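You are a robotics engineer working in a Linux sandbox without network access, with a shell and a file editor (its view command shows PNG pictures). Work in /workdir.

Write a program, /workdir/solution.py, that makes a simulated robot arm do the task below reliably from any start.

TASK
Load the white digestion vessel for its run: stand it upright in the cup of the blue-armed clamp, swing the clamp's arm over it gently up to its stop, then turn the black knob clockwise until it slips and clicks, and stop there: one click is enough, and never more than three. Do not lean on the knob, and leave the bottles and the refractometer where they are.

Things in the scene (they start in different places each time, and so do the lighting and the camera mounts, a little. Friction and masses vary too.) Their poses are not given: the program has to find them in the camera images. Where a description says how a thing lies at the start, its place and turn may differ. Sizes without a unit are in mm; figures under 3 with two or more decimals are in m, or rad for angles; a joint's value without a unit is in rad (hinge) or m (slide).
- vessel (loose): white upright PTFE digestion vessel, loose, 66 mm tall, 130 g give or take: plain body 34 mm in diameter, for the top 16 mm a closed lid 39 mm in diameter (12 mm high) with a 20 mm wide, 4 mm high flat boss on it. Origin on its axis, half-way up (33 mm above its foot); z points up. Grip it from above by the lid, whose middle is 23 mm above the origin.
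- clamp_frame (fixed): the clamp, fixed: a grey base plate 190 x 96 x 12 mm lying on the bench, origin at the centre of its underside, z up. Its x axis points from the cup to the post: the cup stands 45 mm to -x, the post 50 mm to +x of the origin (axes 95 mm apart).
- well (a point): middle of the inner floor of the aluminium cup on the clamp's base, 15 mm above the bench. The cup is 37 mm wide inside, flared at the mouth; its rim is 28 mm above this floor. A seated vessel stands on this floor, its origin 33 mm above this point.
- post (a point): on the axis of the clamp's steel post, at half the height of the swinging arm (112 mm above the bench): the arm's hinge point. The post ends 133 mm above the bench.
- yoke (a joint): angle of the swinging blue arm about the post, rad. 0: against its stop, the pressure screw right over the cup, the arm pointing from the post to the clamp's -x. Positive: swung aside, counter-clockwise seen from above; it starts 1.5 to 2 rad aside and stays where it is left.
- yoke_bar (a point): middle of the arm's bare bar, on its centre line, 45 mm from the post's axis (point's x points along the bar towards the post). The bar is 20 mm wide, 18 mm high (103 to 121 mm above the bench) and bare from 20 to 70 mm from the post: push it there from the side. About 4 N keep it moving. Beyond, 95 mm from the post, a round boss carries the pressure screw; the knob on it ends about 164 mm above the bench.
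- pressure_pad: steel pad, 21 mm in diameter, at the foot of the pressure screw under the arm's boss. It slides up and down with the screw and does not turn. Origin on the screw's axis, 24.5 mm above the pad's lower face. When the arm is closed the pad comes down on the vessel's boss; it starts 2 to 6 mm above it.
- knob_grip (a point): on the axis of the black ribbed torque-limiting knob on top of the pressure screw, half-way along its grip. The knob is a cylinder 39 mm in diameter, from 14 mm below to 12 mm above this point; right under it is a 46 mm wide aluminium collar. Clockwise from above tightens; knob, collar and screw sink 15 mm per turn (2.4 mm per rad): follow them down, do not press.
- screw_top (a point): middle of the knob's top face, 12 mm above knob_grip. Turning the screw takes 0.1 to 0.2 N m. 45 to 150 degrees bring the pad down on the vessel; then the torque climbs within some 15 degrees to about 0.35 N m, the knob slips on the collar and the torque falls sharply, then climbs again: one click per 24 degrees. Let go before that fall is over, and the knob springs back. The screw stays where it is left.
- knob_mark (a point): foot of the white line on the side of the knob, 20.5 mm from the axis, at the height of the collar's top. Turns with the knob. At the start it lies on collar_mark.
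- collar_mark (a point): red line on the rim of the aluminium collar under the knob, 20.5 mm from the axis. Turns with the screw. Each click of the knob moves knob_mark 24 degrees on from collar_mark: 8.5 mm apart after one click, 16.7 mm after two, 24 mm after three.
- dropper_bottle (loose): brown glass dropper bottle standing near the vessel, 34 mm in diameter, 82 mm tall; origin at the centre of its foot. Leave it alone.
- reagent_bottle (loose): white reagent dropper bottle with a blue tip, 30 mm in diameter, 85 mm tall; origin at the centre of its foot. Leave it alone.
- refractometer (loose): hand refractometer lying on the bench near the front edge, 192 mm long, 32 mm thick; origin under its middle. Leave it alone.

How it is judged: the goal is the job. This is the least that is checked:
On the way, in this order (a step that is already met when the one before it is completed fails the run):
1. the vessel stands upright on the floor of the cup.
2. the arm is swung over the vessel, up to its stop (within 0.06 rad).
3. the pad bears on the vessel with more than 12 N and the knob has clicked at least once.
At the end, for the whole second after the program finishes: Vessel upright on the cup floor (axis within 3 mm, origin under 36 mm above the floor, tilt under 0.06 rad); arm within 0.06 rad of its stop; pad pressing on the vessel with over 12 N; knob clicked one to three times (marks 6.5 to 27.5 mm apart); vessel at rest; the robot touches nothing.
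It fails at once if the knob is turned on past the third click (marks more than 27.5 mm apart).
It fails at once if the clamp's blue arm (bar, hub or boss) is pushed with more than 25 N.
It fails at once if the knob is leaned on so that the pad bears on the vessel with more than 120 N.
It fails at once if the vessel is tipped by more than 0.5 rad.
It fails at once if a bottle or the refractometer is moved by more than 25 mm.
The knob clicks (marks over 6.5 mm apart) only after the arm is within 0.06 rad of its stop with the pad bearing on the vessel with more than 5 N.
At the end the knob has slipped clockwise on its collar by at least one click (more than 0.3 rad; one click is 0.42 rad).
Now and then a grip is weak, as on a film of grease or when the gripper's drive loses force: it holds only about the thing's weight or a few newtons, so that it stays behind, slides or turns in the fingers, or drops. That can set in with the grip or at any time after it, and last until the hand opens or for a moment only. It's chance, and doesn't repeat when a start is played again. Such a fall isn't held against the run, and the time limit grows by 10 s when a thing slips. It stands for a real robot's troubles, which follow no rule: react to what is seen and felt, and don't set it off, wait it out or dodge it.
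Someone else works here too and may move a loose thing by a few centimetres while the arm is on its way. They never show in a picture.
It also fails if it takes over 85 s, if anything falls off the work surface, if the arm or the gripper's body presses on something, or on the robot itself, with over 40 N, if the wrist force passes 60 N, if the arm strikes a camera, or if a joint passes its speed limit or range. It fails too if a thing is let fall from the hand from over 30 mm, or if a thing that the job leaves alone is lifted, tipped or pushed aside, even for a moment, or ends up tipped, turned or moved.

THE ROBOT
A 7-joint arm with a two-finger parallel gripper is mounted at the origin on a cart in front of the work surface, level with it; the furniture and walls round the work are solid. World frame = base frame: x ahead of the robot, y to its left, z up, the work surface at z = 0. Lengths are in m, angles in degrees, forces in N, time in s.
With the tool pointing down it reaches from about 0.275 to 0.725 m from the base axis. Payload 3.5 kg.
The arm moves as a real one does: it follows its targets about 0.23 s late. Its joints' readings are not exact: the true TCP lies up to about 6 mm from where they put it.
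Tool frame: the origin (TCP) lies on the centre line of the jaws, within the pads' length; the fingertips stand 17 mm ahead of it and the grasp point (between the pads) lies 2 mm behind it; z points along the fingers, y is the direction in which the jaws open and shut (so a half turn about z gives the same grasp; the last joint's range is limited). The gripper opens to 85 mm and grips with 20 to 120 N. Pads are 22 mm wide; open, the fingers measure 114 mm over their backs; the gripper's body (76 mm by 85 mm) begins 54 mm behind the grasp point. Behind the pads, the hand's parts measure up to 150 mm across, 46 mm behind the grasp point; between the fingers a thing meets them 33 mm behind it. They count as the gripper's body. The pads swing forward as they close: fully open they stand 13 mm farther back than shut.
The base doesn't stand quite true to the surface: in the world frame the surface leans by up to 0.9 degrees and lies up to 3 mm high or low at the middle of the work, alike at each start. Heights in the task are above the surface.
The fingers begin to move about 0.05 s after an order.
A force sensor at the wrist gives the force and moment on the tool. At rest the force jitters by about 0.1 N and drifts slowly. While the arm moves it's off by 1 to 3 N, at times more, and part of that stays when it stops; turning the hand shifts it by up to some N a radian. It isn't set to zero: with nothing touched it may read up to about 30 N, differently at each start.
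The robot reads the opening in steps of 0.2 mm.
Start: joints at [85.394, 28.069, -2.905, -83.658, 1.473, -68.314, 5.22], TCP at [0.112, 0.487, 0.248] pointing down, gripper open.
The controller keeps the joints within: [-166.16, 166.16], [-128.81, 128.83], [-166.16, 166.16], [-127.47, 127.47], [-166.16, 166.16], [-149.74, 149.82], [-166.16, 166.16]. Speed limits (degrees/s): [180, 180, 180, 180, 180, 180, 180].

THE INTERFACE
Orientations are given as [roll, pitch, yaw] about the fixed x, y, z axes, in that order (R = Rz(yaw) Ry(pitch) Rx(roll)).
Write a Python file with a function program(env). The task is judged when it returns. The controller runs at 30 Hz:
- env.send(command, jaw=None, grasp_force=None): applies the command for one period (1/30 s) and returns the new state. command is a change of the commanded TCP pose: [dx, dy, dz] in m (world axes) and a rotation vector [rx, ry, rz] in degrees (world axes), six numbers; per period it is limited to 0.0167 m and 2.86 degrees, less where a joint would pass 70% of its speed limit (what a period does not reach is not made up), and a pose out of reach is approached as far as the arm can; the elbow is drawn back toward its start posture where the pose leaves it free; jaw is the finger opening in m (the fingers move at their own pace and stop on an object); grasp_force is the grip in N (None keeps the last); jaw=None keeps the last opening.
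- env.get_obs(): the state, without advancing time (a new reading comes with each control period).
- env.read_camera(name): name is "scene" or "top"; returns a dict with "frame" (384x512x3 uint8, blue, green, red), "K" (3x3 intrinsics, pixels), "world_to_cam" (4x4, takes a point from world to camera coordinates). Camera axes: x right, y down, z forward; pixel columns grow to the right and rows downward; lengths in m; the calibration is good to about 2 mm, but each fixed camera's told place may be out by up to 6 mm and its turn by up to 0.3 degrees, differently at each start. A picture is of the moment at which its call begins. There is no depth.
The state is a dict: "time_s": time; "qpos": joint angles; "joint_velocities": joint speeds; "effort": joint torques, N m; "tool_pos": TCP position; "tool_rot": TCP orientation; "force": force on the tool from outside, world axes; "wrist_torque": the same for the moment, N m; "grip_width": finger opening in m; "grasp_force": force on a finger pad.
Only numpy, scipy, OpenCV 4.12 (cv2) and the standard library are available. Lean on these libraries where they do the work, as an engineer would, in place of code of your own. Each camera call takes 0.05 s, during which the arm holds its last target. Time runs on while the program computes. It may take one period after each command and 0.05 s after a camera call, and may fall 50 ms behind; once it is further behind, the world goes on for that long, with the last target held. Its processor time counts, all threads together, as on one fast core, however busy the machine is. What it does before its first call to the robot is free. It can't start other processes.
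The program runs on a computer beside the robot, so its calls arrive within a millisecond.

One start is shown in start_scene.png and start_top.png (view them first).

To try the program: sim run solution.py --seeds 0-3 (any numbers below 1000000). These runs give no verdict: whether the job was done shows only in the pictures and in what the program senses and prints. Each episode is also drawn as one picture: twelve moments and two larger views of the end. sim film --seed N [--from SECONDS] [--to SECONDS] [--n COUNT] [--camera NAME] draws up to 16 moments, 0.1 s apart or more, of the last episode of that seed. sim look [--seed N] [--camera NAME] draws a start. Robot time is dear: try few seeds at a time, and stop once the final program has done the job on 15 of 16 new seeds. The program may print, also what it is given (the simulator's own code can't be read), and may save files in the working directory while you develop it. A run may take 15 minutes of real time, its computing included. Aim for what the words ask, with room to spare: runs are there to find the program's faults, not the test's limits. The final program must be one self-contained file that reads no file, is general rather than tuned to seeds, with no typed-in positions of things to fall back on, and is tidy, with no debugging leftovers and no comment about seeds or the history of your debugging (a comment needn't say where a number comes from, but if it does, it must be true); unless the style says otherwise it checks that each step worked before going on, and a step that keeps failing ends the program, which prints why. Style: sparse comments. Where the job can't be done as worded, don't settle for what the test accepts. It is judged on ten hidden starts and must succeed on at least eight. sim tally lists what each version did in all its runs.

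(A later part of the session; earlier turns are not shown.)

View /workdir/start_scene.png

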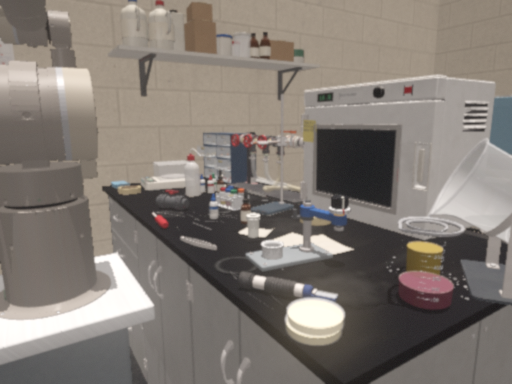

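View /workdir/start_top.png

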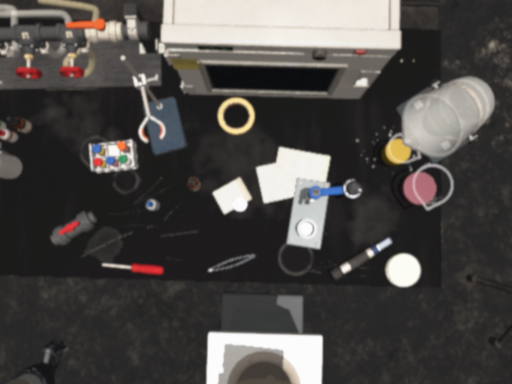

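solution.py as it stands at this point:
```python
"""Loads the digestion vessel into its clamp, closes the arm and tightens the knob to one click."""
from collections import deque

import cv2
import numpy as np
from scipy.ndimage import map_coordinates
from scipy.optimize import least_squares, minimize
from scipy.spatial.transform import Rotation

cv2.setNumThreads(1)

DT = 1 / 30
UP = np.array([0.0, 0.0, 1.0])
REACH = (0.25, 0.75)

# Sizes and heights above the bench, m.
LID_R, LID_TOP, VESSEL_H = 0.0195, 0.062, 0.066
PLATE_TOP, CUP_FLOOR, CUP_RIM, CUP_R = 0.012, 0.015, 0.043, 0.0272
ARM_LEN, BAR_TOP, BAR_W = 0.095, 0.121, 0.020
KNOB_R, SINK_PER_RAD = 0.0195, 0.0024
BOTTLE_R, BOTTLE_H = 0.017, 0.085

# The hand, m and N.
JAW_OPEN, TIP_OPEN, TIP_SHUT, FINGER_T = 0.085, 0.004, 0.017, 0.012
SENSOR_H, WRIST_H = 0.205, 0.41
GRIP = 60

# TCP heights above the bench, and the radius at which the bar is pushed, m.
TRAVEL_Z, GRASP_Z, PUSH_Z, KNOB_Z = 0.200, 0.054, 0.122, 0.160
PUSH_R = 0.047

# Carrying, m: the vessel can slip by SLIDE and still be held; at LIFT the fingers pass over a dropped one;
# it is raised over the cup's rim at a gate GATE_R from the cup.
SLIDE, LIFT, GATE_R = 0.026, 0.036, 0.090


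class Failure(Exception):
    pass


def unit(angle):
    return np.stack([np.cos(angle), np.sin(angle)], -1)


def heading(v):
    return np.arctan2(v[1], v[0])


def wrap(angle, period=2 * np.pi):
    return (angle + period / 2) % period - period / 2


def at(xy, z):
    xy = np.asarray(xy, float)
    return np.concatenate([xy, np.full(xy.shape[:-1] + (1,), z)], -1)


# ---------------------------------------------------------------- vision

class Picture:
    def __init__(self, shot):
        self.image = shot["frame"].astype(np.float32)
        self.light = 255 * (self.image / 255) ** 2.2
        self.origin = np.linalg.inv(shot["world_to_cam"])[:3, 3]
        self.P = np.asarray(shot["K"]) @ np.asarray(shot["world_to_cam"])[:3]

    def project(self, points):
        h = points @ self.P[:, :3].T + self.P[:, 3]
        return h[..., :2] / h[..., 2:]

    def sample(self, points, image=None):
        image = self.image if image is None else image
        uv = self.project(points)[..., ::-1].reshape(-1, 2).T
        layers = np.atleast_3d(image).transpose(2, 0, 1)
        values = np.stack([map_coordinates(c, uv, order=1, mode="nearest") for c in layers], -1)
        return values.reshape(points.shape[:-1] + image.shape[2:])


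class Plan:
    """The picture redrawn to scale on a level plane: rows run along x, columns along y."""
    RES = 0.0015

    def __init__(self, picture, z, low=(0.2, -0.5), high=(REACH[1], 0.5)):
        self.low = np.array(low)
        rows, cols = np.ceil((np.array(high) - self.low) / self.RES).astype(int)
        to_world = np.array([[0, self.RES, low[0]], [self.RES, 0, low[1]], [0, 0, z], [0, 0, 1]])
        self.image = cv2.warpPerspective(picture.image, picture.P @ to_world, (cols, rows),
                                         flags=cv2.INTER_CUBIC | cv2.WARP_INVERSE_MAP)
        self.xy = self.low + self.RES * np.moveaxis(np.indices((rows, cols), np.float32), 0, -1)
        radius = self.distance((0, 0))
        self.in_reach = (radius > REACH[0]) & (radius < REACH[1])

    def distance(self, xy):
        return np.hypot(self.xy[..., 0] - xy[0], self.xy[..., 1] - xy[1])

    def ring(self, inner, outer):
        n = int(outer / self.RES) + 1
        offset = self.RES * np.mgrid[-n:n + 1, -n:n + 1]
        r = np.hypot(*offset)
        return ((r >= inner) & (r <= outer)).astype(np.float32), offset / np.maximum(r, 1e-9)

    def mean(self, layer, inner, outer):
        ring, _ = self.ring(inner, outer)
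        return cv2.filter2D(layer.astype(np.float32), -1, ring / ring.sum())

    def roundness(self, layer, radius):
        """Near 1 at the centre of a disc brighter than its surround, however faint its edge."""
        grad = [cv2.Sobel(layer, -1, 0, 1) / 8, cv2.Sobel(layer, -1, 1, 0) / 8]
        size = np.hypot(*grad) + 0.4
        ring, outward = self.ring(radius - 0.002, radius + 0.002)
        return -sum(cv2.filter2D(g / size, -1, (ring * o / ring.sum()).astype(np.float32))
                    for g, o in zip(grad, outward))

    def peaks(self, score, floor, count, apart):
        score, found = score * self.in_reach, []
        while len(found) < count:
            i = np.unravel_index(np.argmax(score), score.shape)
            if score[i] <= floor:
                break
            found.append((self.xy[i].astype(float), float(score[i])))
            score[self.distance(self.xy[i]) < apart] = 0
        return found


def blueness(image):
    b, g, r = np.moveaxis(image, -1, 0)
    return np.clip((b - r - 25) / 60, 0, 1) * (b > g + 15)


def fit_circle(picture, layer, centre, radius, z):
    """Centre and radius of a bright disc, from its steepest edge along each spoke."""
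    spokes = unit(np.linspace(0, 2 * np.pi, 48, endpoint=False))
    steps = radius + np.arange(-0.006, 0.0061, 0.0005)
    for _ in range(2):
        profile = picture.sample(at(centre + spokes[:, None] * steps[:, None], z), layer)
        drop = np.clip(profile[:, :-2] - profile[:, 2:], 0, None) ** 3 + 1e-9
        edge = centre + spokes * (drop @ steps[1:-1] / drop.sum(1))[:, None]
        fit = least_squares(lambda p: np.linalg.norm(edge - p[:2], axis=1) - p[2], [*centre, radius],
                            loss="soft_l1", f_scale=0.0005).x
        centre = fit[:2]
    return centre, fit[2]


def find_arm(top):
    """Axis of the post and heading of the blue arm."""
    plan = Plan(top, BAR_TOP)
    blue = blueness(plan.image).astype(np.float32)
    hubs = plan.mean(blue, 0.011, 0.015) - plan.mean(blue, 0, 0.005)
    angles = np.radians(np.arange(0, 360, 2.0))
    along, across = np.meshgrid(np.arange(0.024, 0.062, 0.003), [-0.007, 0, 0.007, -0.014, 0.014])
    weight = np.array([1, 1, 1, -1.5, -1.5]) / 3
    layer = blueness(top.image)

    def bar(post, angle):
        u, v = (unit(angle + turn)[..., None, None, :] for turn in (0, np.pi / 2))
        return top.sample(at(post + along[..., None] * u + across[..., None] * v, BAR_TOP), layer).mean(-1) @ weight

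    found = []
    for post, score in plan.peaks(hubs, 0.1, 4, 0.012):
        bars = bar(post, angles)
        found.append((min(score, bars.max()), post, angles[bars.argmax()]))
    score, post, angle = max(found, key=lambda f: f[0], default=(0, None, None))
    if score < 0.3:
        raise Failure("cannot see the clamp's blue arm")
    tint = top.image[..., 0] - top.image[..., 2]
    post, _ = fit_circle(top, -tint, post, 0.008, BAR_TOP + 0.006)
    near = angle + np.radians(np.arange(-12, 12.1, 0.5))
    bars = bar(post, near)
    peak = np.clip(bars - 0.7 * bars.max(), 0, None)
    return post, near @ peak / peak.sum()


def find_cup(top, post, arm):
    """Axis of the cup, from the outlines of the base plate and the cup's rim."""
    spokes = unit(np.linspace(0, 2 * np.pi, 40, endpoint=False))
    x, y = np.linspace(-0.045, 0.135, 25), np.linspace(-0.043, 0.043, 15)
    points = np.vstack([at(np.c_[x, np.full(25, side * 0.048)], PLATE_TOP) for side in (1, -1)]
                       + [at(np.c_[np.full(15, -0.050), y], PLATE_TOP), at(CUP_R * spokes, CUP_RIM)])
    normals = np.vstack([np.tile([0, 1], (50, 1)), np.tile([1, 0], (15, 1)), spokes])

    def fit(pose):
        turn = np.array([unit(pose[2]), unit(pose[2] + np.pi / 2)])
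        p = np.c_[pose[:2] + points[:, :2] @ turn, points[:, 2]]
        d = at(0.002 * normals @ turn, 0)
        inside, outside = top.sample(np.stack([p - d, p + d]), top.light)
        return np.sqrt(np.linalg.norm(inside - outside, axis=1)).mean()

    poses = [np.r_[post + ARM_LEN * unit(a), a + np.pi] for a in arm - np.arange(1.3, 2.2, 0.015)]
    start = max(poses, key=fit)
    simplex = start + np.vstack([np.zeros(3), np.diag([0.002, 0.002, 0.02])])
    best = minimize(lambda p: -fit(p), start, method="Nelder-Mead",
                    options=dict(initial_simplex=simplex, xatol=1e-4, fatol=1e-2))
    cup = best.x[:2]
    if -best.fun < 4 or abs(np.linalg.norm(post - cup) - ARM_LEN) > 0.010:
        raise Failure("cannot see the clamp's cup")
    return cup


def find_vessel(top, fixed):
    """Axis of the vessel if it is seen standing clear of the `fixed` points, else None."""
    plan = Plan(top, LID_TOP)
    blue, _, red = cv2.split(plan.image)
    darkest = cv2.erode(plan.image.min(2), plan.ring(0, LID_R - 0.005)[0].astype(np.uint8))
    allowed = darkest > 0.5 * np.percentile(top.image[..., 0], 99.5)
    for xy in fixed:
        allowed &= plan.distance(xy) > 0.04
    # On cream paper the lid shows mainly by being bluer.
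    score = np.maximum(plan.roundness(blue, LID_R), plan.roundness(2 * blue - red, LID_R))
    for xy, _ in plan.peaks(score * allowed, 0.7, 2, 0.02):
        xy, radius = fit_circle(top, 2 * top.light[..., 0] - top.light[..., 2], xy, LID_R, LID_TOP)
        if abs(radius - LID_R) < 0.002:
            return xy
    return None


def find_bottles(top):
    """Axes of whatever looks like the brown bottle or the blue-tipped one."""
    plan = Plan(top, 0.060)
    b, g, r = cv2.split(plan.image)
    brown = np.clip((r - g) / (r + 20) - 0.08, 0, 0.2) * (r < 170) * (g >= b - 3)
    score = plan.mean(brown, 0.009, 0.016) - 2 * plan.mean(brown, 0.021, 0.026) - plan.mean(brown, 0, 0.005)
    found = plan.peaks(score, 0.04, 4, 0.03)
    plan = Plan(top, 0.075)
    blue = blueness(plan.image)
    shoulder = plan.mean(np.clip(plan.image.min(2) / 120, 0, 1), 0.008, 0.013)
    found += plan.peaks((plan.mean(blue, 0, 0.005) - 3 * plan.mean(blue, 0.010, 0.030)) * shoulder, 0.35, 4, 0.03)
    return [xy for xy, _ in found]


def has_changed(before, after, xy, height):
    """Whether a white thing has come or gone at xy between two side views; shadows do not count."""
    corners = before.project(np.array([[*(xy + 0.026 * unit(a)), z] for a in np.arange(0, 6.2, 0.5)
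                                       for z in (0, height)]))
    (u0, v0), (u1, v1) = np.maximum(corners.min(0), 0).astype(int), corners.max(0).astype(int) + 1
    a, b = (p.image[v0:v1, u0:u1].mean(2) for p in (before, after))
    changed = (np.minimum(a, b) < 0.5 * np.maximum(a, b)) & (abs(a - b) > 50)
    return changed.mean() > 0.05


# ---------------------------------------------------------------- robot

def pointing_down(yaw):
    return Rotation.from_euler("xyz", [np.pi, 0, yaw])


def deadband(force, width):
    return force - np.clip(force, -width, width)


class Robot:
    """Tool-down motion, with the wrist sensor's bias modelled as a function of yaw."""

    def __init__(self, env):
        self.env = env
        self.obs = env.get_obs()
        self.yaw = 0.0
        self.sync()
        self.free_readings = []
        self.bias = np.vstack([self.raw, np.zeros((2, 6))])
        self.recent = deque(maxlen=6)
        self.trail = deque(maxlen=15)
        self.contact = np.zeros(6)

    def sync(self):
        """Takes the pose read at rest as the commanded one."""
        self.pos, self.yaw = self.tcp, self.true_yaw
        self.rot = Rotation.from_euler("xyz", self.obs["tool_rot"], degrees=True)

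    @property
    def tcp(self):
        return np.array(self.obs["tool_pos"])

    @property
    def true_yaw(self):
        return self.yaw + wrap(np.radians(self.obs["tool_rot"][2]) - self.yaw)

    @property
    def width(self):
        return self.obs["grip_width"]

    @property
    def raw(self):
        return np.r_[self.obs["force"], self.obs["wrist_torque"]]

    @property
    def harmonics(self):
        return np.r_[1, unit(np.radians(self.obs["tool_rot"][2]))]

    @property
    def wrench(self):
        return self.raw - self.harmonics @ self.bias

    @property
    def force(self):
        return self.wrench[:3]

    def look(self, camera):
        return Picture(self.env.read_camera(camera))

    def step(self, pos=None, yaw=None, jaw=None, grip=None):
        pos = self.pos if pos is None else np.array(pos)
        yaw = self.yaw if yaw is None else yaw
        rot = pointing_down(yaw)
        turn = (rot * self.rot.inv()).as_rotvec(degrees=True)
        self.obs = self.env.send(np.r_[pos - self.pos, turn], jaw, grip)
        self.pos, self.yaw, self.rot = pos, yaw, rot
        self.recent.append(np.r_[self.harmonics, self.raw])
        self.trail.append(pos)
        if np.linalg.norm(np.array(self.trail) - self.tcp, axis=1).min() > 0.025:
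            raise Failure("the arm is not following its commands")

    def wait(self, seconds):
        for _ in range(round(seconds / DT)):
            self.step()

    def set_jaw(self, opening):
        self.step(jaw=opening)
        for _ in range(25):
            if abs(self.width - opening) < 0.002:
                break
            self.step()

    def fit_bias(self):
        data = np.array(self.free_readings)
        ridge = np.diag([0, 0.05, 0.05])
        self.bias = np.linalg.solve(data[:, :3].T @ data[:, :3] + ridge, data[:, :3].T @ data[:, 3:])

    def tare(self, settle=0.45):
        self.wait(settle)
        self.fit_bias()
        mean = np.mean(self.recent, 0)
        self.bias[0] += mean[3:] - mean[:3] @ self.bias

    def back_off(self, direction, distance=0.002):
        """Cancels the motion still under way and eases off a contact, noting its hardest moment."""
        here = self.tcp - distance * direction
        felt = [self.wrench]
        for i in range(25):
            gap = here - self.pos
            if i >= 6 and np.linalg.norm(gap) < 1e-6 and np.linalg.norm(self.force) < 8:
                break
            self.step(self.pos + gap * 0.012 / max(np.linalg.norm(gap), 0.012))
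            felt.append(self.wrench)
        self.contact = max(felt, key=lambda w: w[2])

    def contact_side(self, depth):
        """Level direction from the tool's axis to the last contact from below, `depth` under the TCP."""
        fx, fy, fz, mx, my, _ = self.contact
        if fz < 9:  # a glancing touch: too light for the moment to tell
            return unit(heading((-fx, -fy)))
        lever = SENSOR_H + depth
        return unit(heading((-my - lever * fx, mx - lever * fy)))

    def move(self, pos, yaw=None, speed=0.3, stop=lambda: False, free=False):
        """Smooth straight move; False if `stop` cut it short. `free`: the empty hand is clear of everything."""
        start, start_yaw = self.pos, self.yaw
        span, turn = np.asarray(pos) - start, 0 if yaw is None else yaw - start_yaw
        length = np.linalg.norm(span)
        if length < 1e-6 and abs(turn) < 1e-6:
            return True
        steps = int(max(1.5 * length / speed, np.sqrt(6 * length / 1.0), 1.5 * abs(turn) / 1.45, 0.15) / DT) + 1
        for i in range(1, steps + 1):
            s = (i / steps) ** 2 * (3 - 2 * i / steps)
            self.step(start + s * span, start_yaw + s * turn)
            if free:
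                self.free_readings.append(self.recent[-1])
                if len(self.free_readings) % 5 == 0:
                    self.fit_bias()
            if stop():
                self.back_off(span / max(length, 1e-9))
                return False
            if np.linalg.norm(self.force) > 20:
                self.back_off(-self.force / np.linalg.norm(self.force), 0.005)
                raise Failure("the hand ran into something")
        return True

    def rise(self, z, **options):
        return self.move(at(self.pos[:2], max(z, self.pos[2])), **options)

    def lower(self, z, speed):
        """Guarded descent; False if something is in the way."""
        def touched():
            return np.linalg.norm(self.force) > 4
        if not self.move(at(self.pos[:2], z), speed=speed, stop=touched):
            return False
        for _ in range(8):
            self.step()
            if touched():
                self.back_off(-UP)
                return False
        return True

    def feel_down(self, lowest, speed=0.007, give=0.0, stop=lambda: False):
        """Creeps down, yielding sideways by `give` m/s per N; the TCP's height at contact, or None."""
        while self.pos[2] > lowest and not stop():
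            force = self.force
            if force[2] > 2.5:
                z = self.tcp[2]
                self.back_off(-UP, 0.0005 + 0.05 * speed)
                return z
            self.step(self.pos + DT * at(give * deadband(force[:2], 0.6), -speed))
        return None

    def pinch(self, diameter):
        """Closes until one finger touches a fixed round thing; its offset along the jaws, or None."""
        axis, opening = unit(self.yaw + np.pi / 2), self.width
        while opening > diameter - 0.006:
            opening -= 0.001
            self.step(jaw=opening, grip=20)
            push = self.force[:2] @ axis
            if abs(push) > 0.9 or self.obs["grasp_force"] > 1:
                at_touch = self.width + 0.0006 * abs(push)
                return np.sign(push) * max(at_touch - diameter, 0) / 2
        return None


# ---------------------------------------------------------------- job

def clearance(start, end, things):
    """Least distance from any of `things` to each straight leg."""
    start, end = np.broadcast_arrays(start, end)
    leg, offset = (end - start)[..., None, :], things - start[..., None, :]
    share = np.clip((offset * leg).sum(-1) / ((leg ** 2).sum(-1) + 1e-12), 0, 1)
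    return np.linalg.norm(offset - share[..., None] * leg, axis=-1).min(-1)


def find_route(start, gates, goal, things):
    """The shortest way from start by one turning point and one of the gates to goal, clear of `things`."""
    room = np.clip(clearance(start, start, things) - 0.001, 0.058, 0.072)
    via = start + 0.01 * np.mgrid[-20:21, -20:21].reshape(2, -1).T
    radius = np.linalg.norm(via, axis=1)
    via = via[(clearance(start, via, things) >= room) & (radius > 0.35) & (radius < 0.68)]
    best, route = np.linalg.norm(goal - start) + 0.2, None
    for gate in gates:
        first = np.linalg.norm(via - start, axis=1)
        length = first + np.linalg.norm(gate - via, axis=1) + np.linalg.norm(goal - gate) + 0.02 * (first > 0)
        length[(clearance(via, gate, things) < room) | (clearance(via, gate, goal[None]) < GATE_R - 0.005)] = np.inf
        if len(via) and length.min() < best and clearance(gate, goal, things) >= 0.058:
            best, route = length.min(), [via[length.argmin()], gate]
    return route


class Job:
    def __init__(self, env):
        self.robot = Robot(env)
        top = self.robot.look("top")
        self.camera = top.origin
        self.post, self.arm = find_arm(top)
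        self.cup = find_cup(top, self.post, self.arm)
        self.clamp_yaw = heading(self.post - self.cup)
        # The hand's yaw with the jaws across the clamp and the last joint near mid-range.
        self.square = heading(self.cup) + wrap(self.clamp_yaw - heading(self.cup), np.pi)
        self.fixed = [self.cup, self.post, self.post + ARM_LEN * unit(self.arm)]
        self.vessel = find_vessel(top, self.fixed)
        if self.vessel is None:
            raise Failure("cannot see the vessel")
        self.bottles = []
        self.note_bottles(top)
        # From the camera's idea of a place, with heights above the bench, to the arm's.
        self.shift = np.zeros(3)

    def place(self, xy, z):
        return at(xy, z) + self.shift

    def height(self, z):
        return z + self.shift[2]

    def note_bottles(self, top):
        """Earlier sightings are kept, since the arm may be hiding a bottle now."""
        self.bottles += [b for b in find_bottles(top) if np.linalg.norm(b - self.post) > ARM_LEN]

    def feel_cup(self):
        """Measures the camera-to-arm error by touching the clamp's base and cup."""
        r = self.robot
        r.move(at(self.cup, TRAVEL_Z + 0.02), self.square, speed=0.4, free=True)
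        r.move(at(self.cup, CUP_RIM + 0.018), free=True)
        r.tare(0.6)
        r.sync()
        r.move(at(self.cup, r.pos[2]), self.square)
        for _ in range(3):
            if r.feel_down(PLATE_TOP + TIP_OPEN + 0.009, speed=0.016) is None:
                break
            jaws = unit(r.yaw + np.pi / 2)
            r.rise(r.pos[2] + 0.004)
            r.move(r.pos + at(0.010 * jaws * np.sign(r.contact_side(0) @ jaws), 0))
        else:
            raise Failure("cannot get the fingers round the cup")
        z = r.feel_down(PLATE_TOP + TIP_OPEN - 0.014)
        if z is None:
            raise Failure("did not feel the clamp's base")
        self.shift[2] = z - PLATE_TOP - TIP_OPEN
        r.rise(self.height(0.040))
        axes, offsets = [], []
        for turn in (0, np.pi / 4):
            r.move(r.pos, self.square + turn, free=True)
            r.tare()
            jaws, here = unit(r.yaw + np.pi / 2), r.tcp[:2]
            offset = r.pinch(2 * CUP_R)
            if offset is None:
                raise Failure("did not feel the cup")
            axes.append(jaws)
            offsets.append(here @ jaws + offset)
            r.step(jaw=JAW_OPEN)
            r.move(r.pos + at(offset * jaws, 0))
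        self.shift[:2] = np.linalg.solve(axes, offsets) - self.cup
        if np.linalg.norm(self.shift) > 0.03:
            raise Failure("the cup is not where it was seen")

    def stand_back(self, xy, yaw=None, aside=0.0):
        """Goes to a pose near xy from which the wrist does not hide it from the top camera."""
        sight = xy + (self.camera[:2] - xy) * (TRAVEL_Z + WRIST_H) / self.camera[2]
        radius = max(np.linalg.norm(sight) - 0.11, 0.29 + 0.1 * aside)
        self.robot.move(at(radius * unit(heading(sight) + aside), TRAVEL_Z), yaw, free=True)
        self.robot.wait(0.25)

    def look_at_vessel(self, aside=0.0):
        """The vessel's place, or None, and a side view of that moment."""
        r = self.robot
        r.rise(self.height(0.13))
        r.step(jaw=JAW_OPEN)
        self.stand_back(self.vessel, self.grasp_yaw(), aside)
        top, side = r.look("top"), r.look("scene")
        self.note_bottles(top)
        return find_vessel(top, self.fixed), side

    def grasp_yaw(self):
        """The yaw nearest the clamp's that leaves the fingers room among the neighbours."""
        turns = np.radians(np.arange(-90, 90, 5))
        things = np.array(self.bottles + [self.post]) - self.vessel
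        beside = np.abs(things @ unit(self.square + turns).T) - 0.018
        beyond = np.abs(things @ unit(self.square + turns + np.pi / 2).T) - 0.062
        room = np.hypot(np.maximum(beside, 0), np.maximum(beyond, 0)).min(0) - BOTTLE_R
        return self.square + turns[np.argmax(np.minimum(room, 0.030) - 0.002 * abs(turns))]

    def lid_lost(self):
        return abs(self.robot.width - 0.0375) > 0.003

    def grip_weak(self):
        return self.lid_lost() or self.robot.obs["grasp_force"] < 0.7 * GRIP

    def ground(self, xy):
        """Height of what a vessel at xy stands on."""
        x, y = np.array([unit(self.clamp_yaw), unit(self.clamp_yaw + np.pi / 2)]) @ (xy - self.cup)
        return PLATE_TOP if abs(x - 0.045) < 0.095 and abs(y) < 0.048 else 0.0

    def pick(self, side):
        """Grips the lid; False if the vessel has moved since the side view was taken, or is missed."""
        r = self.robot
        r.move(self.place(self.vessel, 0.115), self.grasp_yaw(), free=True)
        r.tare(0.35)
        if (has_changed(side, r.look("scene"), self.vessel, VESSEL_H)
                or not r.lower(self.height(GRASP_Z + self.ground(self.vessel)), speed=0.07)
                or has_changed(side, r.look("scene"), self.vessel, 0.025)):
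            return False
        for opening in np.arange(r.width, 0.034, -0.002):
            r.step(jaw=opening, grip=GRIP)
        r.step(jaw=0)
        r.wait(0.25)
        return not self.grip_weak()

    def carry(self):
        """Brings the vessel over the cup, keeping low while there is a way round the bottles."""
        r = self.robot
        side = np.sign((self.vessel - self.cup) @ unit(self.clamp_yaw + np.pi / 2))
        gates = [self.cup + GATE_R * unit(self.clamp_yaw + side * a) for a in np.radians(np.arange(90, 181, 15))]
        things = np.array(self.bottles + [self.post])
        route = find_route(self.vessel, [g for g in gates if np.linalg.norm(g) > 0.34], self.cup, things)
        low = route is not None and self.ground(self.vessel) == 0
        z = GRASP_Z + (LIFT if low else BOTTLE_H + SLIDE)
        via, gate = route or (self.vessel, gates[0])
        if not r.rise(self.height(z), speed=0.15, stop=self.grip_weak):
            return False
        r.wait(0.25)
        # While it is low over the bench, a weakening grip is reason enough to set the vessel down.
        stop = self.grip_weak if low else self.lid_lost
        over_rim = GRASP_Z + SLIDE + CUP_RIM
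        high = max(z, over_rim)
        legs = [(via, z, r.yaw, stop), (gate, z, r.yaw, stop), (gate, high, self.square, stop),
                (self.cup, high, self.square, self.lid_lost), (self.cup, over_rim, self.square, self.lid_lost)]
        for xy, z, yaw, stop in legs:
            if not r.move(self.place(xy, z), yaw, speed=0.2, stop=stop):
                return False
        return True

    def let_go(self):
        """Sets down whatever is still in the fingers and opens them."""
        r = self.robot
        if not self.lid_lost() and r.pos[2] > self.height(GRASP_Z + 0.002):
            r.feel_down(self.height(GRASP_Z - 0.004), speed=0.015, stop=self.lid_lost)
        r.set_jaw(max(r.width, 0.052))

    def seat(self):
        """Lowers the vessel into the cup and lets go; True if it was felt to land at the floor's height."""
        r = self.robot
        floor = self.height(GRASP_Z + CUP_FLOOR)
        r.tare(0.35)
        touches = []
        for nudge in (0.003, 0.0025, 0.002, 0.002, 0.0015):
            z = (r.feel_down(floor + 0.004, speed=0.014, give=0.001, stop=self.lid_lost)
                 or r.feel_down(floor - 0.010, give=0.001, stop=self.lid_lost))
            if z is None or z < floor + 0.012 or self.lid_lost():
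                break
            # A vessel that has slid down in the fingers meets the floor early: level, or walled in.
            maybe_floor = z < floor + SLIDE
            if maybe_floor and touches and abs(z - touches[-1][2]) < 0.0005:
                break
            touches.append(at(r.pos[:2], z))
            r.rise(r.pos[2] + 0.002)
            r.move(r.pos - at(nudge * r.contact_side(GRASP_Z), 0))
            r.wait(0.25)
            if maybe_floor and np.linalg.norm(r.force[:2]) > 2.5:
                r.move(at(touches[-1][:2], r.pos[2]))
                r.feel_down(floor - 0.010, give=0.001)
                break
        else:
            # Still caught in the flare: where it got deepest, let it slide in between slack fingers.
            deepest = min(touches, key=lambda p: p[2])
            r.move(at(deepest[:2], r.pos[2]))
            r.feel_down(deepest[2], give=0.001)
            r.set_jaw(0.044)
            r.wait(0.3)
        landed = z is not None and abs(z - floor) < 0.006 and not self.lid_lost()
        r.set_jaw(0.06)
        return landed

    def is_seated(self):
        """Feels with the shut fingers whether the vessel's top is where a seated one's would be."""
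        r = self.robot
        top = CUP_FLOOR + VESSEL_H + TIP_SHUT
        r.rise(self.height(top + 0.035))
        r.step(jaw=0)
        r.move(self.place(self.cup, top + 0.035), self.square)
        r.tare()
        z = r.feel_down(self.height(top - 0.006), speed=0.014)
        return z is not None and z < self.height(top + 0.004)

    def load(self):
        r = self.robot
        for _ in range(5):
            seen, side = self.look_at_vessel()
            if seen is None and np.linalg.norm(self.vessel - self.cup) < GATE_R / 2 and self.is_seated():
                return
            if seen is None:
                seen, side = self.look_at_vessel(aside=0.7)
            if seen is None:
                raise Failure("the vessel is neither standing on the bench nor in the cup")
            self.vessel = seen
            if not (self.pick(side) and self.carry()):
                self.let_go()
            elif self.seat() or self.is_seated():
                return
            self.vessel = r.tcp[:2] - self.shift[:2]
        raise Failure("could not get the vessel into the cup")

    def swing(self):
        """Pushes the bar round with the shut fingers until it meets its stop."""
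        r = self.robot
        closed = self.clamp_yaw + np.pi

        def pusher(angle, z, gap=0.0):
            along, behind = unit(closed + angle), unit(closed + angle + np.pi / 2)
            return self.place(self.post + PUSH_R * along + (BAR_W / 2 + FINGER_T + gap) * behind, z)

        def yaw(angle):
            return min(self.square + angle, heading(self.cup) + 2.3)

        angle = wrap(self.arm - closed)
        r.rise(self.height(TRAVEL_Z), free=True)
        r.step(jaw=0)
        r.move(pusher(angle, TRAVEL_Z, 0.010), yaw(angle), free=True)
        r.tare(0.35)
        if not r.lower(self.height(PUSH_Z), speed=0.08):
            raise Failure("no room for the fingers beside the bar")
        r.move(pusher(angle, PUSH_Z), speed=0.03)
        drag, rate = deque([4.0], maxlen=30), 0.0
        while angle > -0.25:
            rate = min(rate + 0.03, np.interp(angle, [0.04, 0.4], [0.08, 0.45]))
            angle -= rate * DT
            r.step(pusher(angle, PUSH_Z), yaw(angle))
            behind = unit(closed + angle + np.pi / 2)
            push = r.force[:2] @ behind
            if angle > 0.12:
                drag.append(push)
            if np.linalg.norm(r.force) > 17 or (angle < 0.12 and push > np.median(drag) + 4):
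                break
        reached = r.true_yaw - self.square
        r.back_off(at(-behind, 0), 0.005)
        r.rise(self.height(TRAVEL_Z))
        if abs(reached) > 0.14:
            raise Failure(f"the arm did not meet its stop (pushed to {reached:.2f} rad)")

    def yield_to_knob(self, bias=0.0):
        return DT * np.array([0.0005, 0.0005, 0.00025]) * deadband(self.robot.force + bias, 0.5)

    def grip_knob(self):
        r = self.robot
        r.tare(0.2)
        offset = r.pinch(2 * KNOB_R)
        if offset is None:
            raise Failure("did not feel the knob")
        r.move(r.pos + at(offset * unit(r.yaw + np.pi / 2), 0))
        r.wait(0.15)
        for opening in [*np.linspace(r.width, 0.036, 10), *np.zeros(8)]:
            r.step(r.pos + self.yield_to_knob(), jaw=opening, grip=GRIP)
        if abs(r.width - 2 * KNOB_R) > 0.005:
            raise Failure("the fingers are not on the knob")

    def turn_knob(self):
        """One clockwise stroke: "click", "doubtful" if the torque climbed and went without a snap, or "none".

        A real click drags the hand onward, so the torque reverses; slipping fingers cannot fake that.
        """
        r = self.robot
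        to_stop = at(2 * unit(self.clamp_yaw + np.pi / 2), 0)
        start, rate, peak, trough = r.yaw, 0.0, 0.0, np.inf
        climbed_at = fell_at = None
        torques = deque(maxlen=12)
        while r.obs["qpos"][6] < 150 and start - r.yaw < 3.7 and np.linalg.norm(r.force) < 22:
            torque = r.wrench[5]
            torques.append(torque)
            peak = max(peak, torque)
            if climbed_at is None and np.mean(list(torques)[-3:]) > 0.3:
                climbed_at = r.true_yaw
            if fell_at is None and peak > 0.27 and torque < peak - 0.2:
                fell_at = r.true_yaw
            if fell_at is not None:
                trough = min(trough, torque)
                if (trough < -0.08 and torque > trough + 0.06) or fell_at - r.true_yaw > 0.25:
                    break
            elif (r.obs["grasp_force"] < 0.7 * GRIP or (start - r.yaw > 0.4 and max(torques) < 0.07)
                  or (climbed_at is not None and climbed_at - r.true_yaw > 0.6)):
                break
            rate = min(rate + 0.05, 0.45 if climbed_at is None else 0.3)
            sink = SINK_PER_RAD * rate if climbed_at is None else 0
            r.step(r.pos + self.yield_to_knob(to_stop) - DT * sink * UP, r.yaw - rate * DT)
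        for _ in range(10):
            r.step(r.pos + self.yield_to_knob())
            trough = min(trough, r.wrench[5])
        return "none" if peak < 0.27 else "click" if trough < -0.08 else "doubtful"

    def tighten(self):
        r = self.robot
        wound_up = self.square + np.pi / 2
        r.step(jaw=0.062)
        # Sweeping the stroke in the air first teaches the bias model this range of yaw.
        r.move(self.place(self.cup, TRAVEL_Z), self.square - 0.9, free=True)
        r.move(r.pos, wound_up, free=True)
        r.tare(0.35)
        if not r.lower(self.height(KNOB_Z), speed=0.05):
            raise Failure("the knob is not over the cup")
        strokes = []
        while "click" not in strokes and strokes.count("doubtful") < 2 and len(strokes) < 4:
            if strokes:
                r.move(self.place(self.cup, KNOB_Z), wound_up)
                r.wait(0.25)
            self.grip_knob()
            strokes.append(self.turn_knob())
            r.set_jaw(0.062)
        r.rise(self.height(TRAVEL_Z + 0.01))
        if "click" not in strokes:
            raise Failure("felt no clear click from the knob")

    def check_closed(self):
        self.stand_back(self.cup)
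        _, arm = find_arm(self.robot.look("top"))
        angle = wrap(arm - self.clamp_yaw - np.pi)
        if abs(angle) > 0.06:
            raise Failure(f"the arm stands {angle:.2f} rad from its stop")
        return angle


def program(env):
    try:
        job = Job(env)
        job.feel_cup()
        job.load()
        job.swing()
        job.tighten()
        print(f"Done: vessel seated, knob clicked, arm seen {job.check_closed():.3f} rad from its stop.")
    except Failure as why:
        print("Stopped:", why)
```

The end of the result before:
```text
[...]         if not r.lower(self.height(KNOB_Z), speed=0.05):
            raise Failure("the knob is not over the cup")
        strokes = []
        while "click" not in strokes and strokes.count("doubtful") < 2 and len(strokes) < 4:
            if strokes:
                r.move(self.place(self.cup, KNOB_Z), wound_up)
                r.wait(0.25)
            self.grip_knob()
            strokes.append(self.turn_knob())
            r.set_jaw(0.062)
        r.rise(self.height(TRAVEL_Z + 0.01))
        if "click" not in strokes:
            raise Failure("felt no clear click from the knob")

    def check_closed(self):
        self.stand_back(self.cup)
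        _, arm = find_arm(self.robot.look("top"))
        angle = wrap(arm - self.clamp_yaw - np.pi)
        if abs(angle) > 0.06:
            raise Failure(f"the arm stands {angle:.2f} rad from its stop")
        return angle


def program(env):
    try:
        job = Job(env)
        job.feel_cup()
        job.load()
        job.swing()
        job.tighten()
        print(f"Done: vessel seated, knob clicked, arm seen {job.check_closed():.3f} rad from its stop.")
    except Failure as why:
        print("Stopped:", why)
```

```bash
cd /workdir; python3 - <<'E'
def rep(s,a,b):
    assert s.count(a)==1,(s.count(a),a); return s.replace(a,b)
s=open('p_vis.py').read()
s=rep(s,'''    RES = 0.0015

    def __init__(self, picture, z, low=(0.2, -0.5), high=(REACH[1], 0.5)):
        self.low = np.array(low)
        rows, cols = np.ceil((np.array(high) - self.low) / self.RES).astype(int)
''','''    RES = 0.0015

    def __init__(self, picture, z):
        low, high = np.array([0.2, -0.5]), np.array([REACH[1], 0.5])
        rows, cols = np.ceil((high - low) / self.RES).astype(int)
''')
s=rep(s,"self.xy = self.low +","self.xy = low +")
open('p_vis.py','w').write(s)
E
cat p_vis.py p_mot.py > work.py; grep -v '#DBG' work.py > solution.py; grep -n print solution.py; sim run solution.py --seeds 100-107 | grep -v printed
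```

```text
779:        print(f"Done: vessel seated, knob clicked, arm seen {job.check_closed():.3f} rad from its stop.")
781:        print("Stopped:", why)
seed 100: ran (57.13 s, 0.37 s of it while the program computed)
  peaks (forces smoothed over 0.04 s; joint_speed as a share of its limit): {'wrist_N': 13.98, 'joint_speed': 0.45}
    Done: vessel seated, knob clicked, arm seen 0.010 rad from its stop.
seed 101: ran (63.18 s, 0.42 s of it while the program computed)
  peaks (forces smoothed over 0.04 s; joint_speed as a share of its limit): {'wrist_N': 20.4, 'joint_speed': 0.43}
    Done: vessel seated, knob clicked, arm seen -0.000 rad from its stop.
seed 102: ran (61.35 s, 0.38 s of it while the program computed)
  peaks (forces smoothed over 0.04 s; joint_speed as a share of its limit): {'wrist_N': 16.04, 'joint_speed': 0.42}; upsets: ['vessel was moved 26 mm at 15.2 s']
    Done: vessel seated, knob clicked, arm seen 0.009 rad from its stop.
seed 103: ran (59.49 s, 0.36 s of it while the program computed)
  peaks (forces smoothed over 0.04 s; joint_speed as a share of its limit): {'wrist_N': 16.29, 'joint_speed': 0.48}; upsets: ['vessel was moved 18 mm at 1.7 s']
    Done: vessel seated, knob clicked, arm seen 0.015 rad from its stop.
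seed 104: ran (54.69 s, 0.29 s of it while the program computed)
  peaks (forces smoothed over 0.04 s; joint_speed as a share of its limit): {'wrist_N': 14.46, 'joint_speed': 0.5}
    Done: vessel seated, knob clicked, arm seen -0.002 rad from its stop.
seed 105: ran (60.23 s, 0.51 s of it while the program computed)
  peaks (forces smoothed over 0.04 s; joint_speed as a share of its limit): {'wrist_N': 12.79, 'joint_speed': 0.45}; upsets: ['vessel was moved 29 mm at 15.4 s']
    Done: vessel seated, knob clicked, arm seen 0.013 rad from its stop.
seed 106: ran (59.75 s, 0.22 s of it while the program computed)
  peaks (forces smoothed over 0.04 s; joint_speed as a share of its limit): {'wrist_N': 12.9, 'joint_speed': 0.43}
    Done: vessel seated, knob clicked, arm seen 0.007 rad from its stop.
seed 107: ran (60.71 s, 0.28 s of it while the program computed)
  peaks (forces smoothed over 0.04 s; joint_speed as a share of its limit): {'wrist_N': 15.58, 'joint_speed': 0.43}
    Done: vessel seated, knob clicked, arm seen 0.008 rad from its stop.
seed 100 drawn, picture: /workdir/pics/film_45_100.png
seed 101 drawn, picture: /workdir/pics/film_45_101.png
seed 102 drawn, picture: /workdir/pics/film_45_102.png
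seed 103 drawn, picture: /workdir/pics/film_45_103.png
seed 104 drawn, picture: /workdir/pics/film_45_104.png
seed 105 drawn, picture: /workdir/pics/film_45_105.png
seed 106 drawn, picture: /workdir/pics/film_45_106.png
seed 107 drawn, picture: /workdir/pics/film_45_107.png
8 run
```

```bash
cd /workdir; sim run solution.py --seeds 108-115 | grep -v -e printed -e drawn; cat > fe.py <<'E'
import cv2,glob,numpy as np,sys,os
T=[]
for s in range(int(sys.argv[1]),int(sys.argv[2])):
    im=cv2.imread(max(glob.glob(f'pics/film_*_{s}.png'),key=os.path.getmtime)); top=im[675:,:600]; sc=im[675:,600:]
    def blue(a,box):
        b=a.astype(int); m=((b[...,0]-b[...,2]>50)&(b[...,0]>b[...,1]+20)).astype(np.uint8); k=np.zeros_like(m); k[box]=1
        n,l,st,c=cv2.connectedComponentsWithStats(m*k); return c[1+st[1:,4].argmax()]
    c=blue(top,np.s_[160:300,250:420]); d=blue(sc,np.s_[200:270,270:420])
    a=cv2.resize(cv2.getRectSubPix(top,(60,70),(c[0],c[1]+20)),None,fx=4,fy=4,interpolation=cv2.INTER_CUBIC)
    b=cv2.resize(cv2.getRectSubPix(sc,(80,100),(d[0],d[1]+18)),None,fx=3,fy=3,interpolation=cv2.INTER_CUBIC)
    w=cv2.resize(top[150:330,120:480],(240,120),interpolation=cv2.INTER_AREA)
    x=cv2.convertScaleAbs(np.vstack([a,b,w]),alpha=1.5); cv2.putText(x,str(s),(3,16),0,.6,(0,255,0),2); T.append(x)
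cv2.imwrite('d/a.png',np.vstack([np.hstack(T[i:i+8]) for i in range(0,len(T),8)]))
E
python3 fe.py 100 116
```

View /workdir/d/a.png

```text
seed 108: ran (55.38 s, 0.31 s of it while the program computed)
  peaks (forces smoothed over 0.04 s; joint_speed as a share of its limit): {'wrist_N': 15.66, 'joint_speed': 0.45}; upsets: ['vessel was moved 27 mm at 1.8 s']
    Done: vessel seated, knob clicked, arm seen 0.011 rad from its stop.
seed 109: ran (58.34 s, 0.31 s of it while the program computed)
  peaks (forces smoothed over 0.04 s; joint_speed as a share of its limit): {'wrist_N': 12.75, 'joint_speed': 0.43}
    Done: vessel seated, knob clicked, arm seen -0.001 rad from its stop.
seed 110: ran (57.96 s, 0.33 s of it while the program computed)
  peaks (forces smoothed over 0.04 s; joint_speed as a share of its limit): {'wrist_N': 15.44, 'joint_speed': 0.51}
    Done: vessel seated, knob clicked, arm seen -0.007 rad from its stop.
seed 111: ran (57.93 s, 0.23 s of it while the program computed)
  peaks (forces smoothed over 0.04 s; joint_speed as a share of its limit): {'wrist_N': 12.91, 'joint_speed': 0.42}
    Done: vessel seated, knob clicked, arm seen -0.001 rad from its stop.
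seed 112: ran (57.33 s, 0.33 s of it while the program computed)
  peaks (forces smoothed over 0.04 s; joint_speed as a share of its limit): {'wrist_N': 18.88, 'joint_speed': 0.43}
    Done: vessel seated, knob clicked, arm seen 0.011 rad from its stop.
seed 113: ran (63.44 s, 0.41 s of it while the program computed)
  peaks (forces smoothed over 0.04 s; joint_speed as a share of its limit): {'wrist_N': 12.96, 'joint_speed': 0.53}
    Done: vessel seated, knob clicked, arm seen 0.006 rad from its stop.
seed 114: ran (61.23 s, 0.33 s of it while the program computed)
  peaks (forces smoothed over 0.04 s; joint_speed as a share of its limit): {'wrist_N': 14.91, 'joint_speed': 0.43}
    Done: vessel seated, knob clicked, arm seen -0.014 rad from its stop.
seed 115: ran (57.43 s, 0.33 s of it while the program computed)
  peaks (forces smoothed over 0.04 s; joint_speed as a share of its limit): {'wrist_N': 18.88, 'joint_speed': 0.48}
    Done: vessel seated, knob clicked, arm seen 0.000 rad from its stop.
8 run
```

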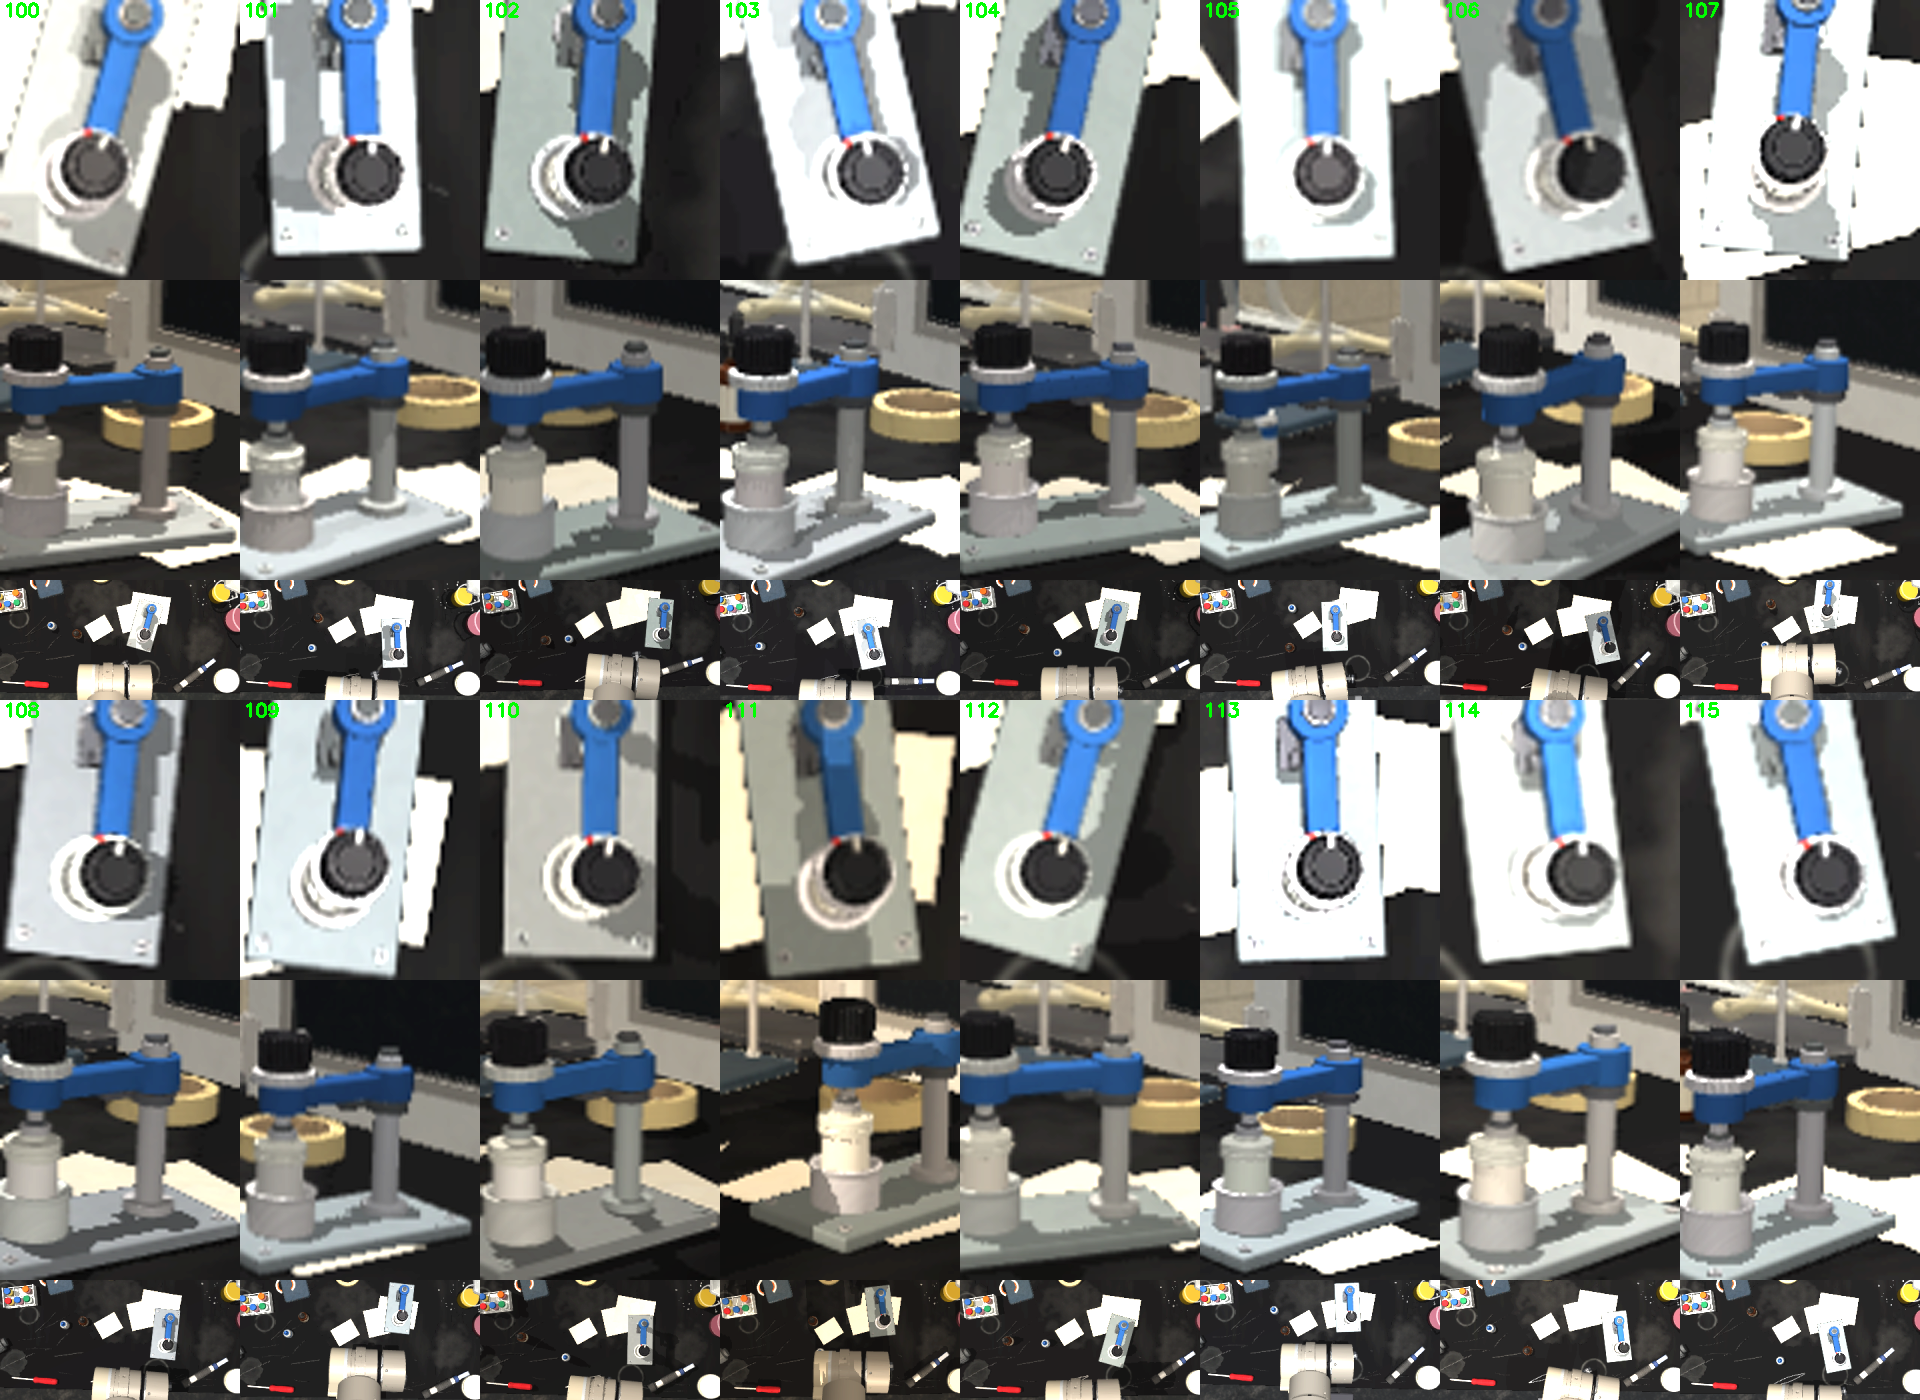

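```bash
cd /workdir; for s in $(seq 100 115); do f=$(sim film --seed $s --camera top --n 2 | awk '{print $2}'); cp $f L/f$s.png; done; python3 - <<'E'
import cv2,numpy as np
T=[]
for s in range(100,116):
    im=cv2.imread(f'L/f{s}.png'); h,w=im.shape[:2]
    if s==100: print(im.shape)
    cw=h*4//3; a,b=im[:,:cw],im[:,cw:2*cw]
    x=np.dstack([cv2.cvtColor(i,cv2.COLOR_BGR2GRAY) for i in (a,a,b)])
    x=cv2.resize(cv2.convertScaleAbs(x[int(.3*h):int(.78*h),int(.2*cw):int(.82*cw)],alpha=1.8),(480,280)); cv2.putText(x,str(s),(3,16),0,.6,(0,255,0),2); T.append(x)
cv2.imwrite('d/a.png',np.vstack([np.hstack(T[i:i+4]) for i in range(0,16,4)]))
E
sim tally | tail -30; grep -n -i -e seed -e dbg -e 'open(' solution.py
```

View /workdir/d/a.png

```text
(450, 1200, 3)
version 1, cap.py: 8 runs, on seeds 0-7; peak wrist force 0 N, highest fall 0 mm, largest shift of a thing to be left alone 0 mm
version 2, e1.py: 2 runs, on seeds 0-1; peak wrist force 25 N, highest fall 0 mm, largest shift of a thing to be left alone 0 mm
version 3, e1.py: 1 runs, on seeds 0; peak wrist force 48 N, highest fall 0 mm, largest shift of a thing to be left alone 0 mm
version 4, dev.py: 26 runs, on seeds 0-7,11,22,28,45; peak wrist force 53 N, highest fall 44 mm, largest shift of a thing to be left alone 0 mm
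version 5, solution.py as it stands: 16 runs, on seeds 100-115; peak wrist force 20 N, highest fall 6 mm, largest shift of a thing to be left alone 0 mm
```

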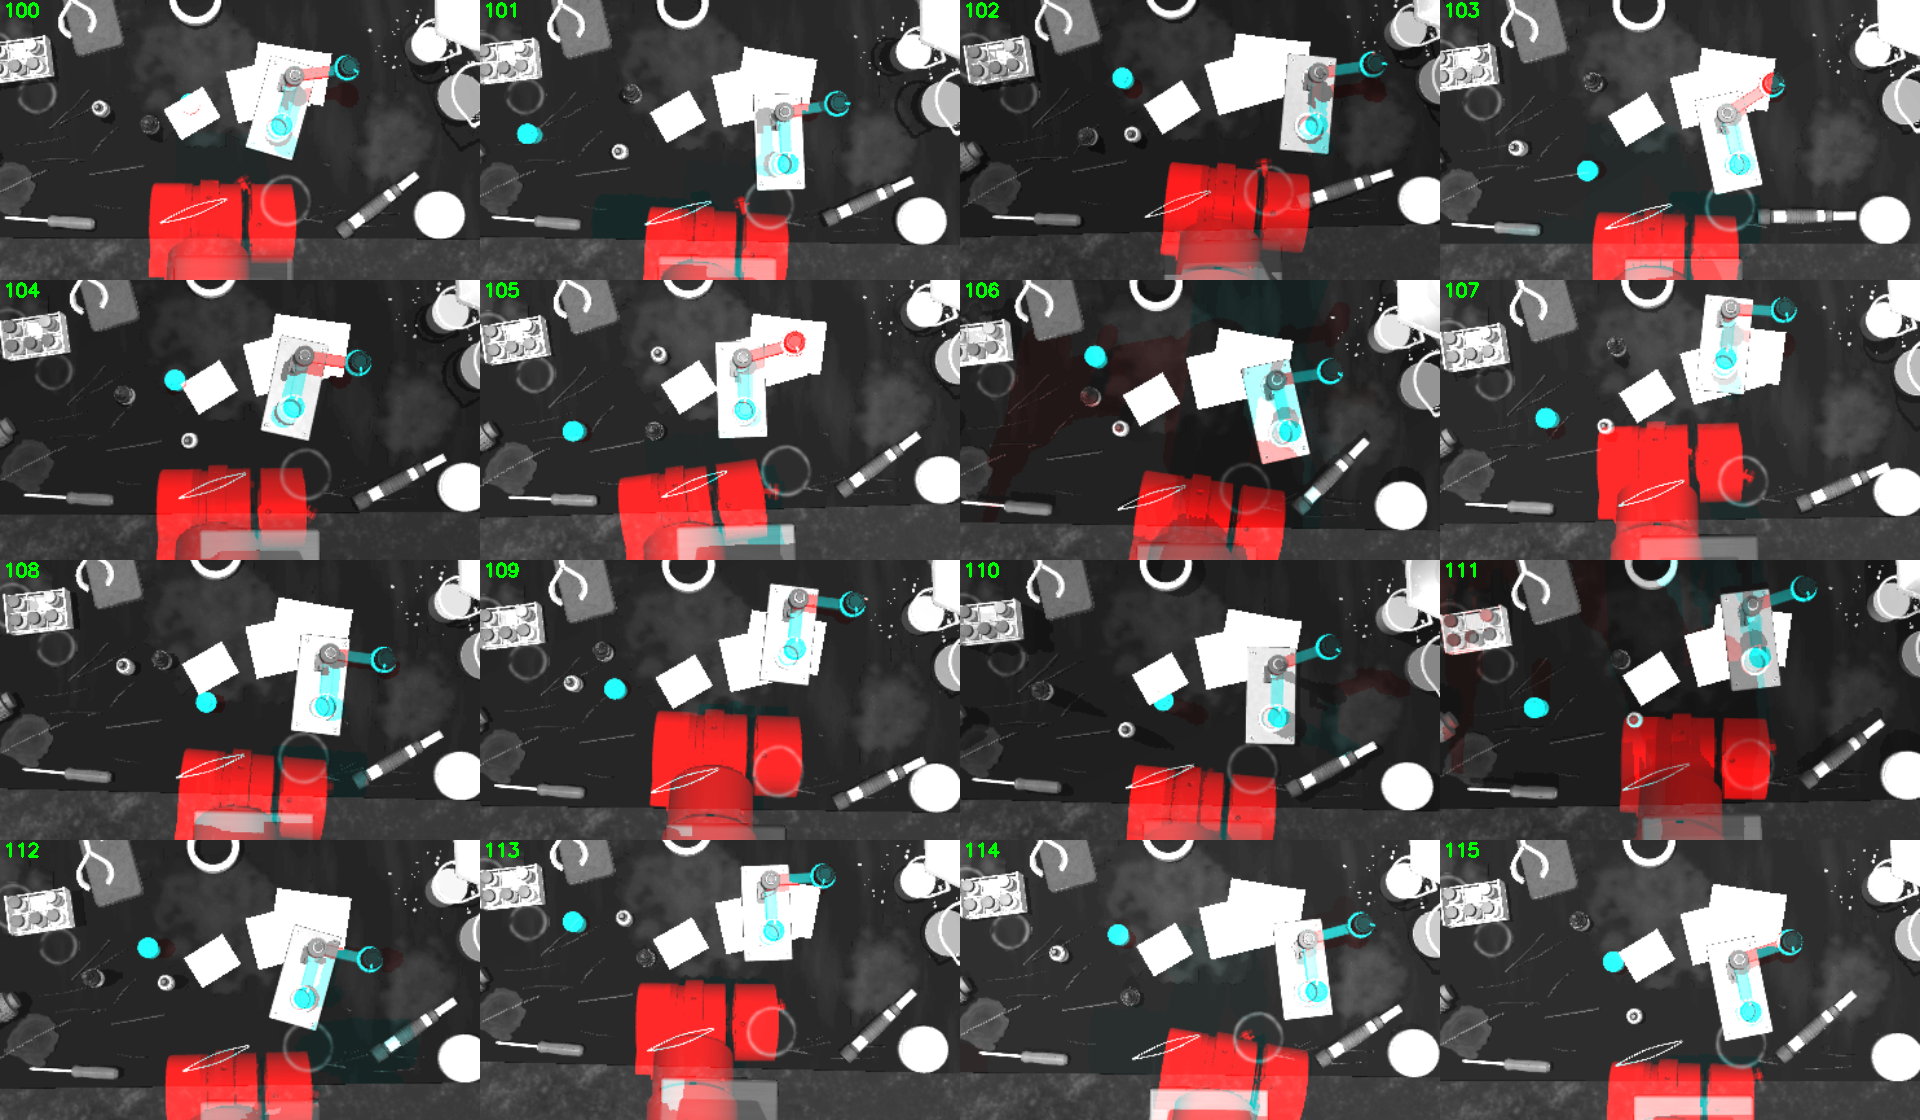

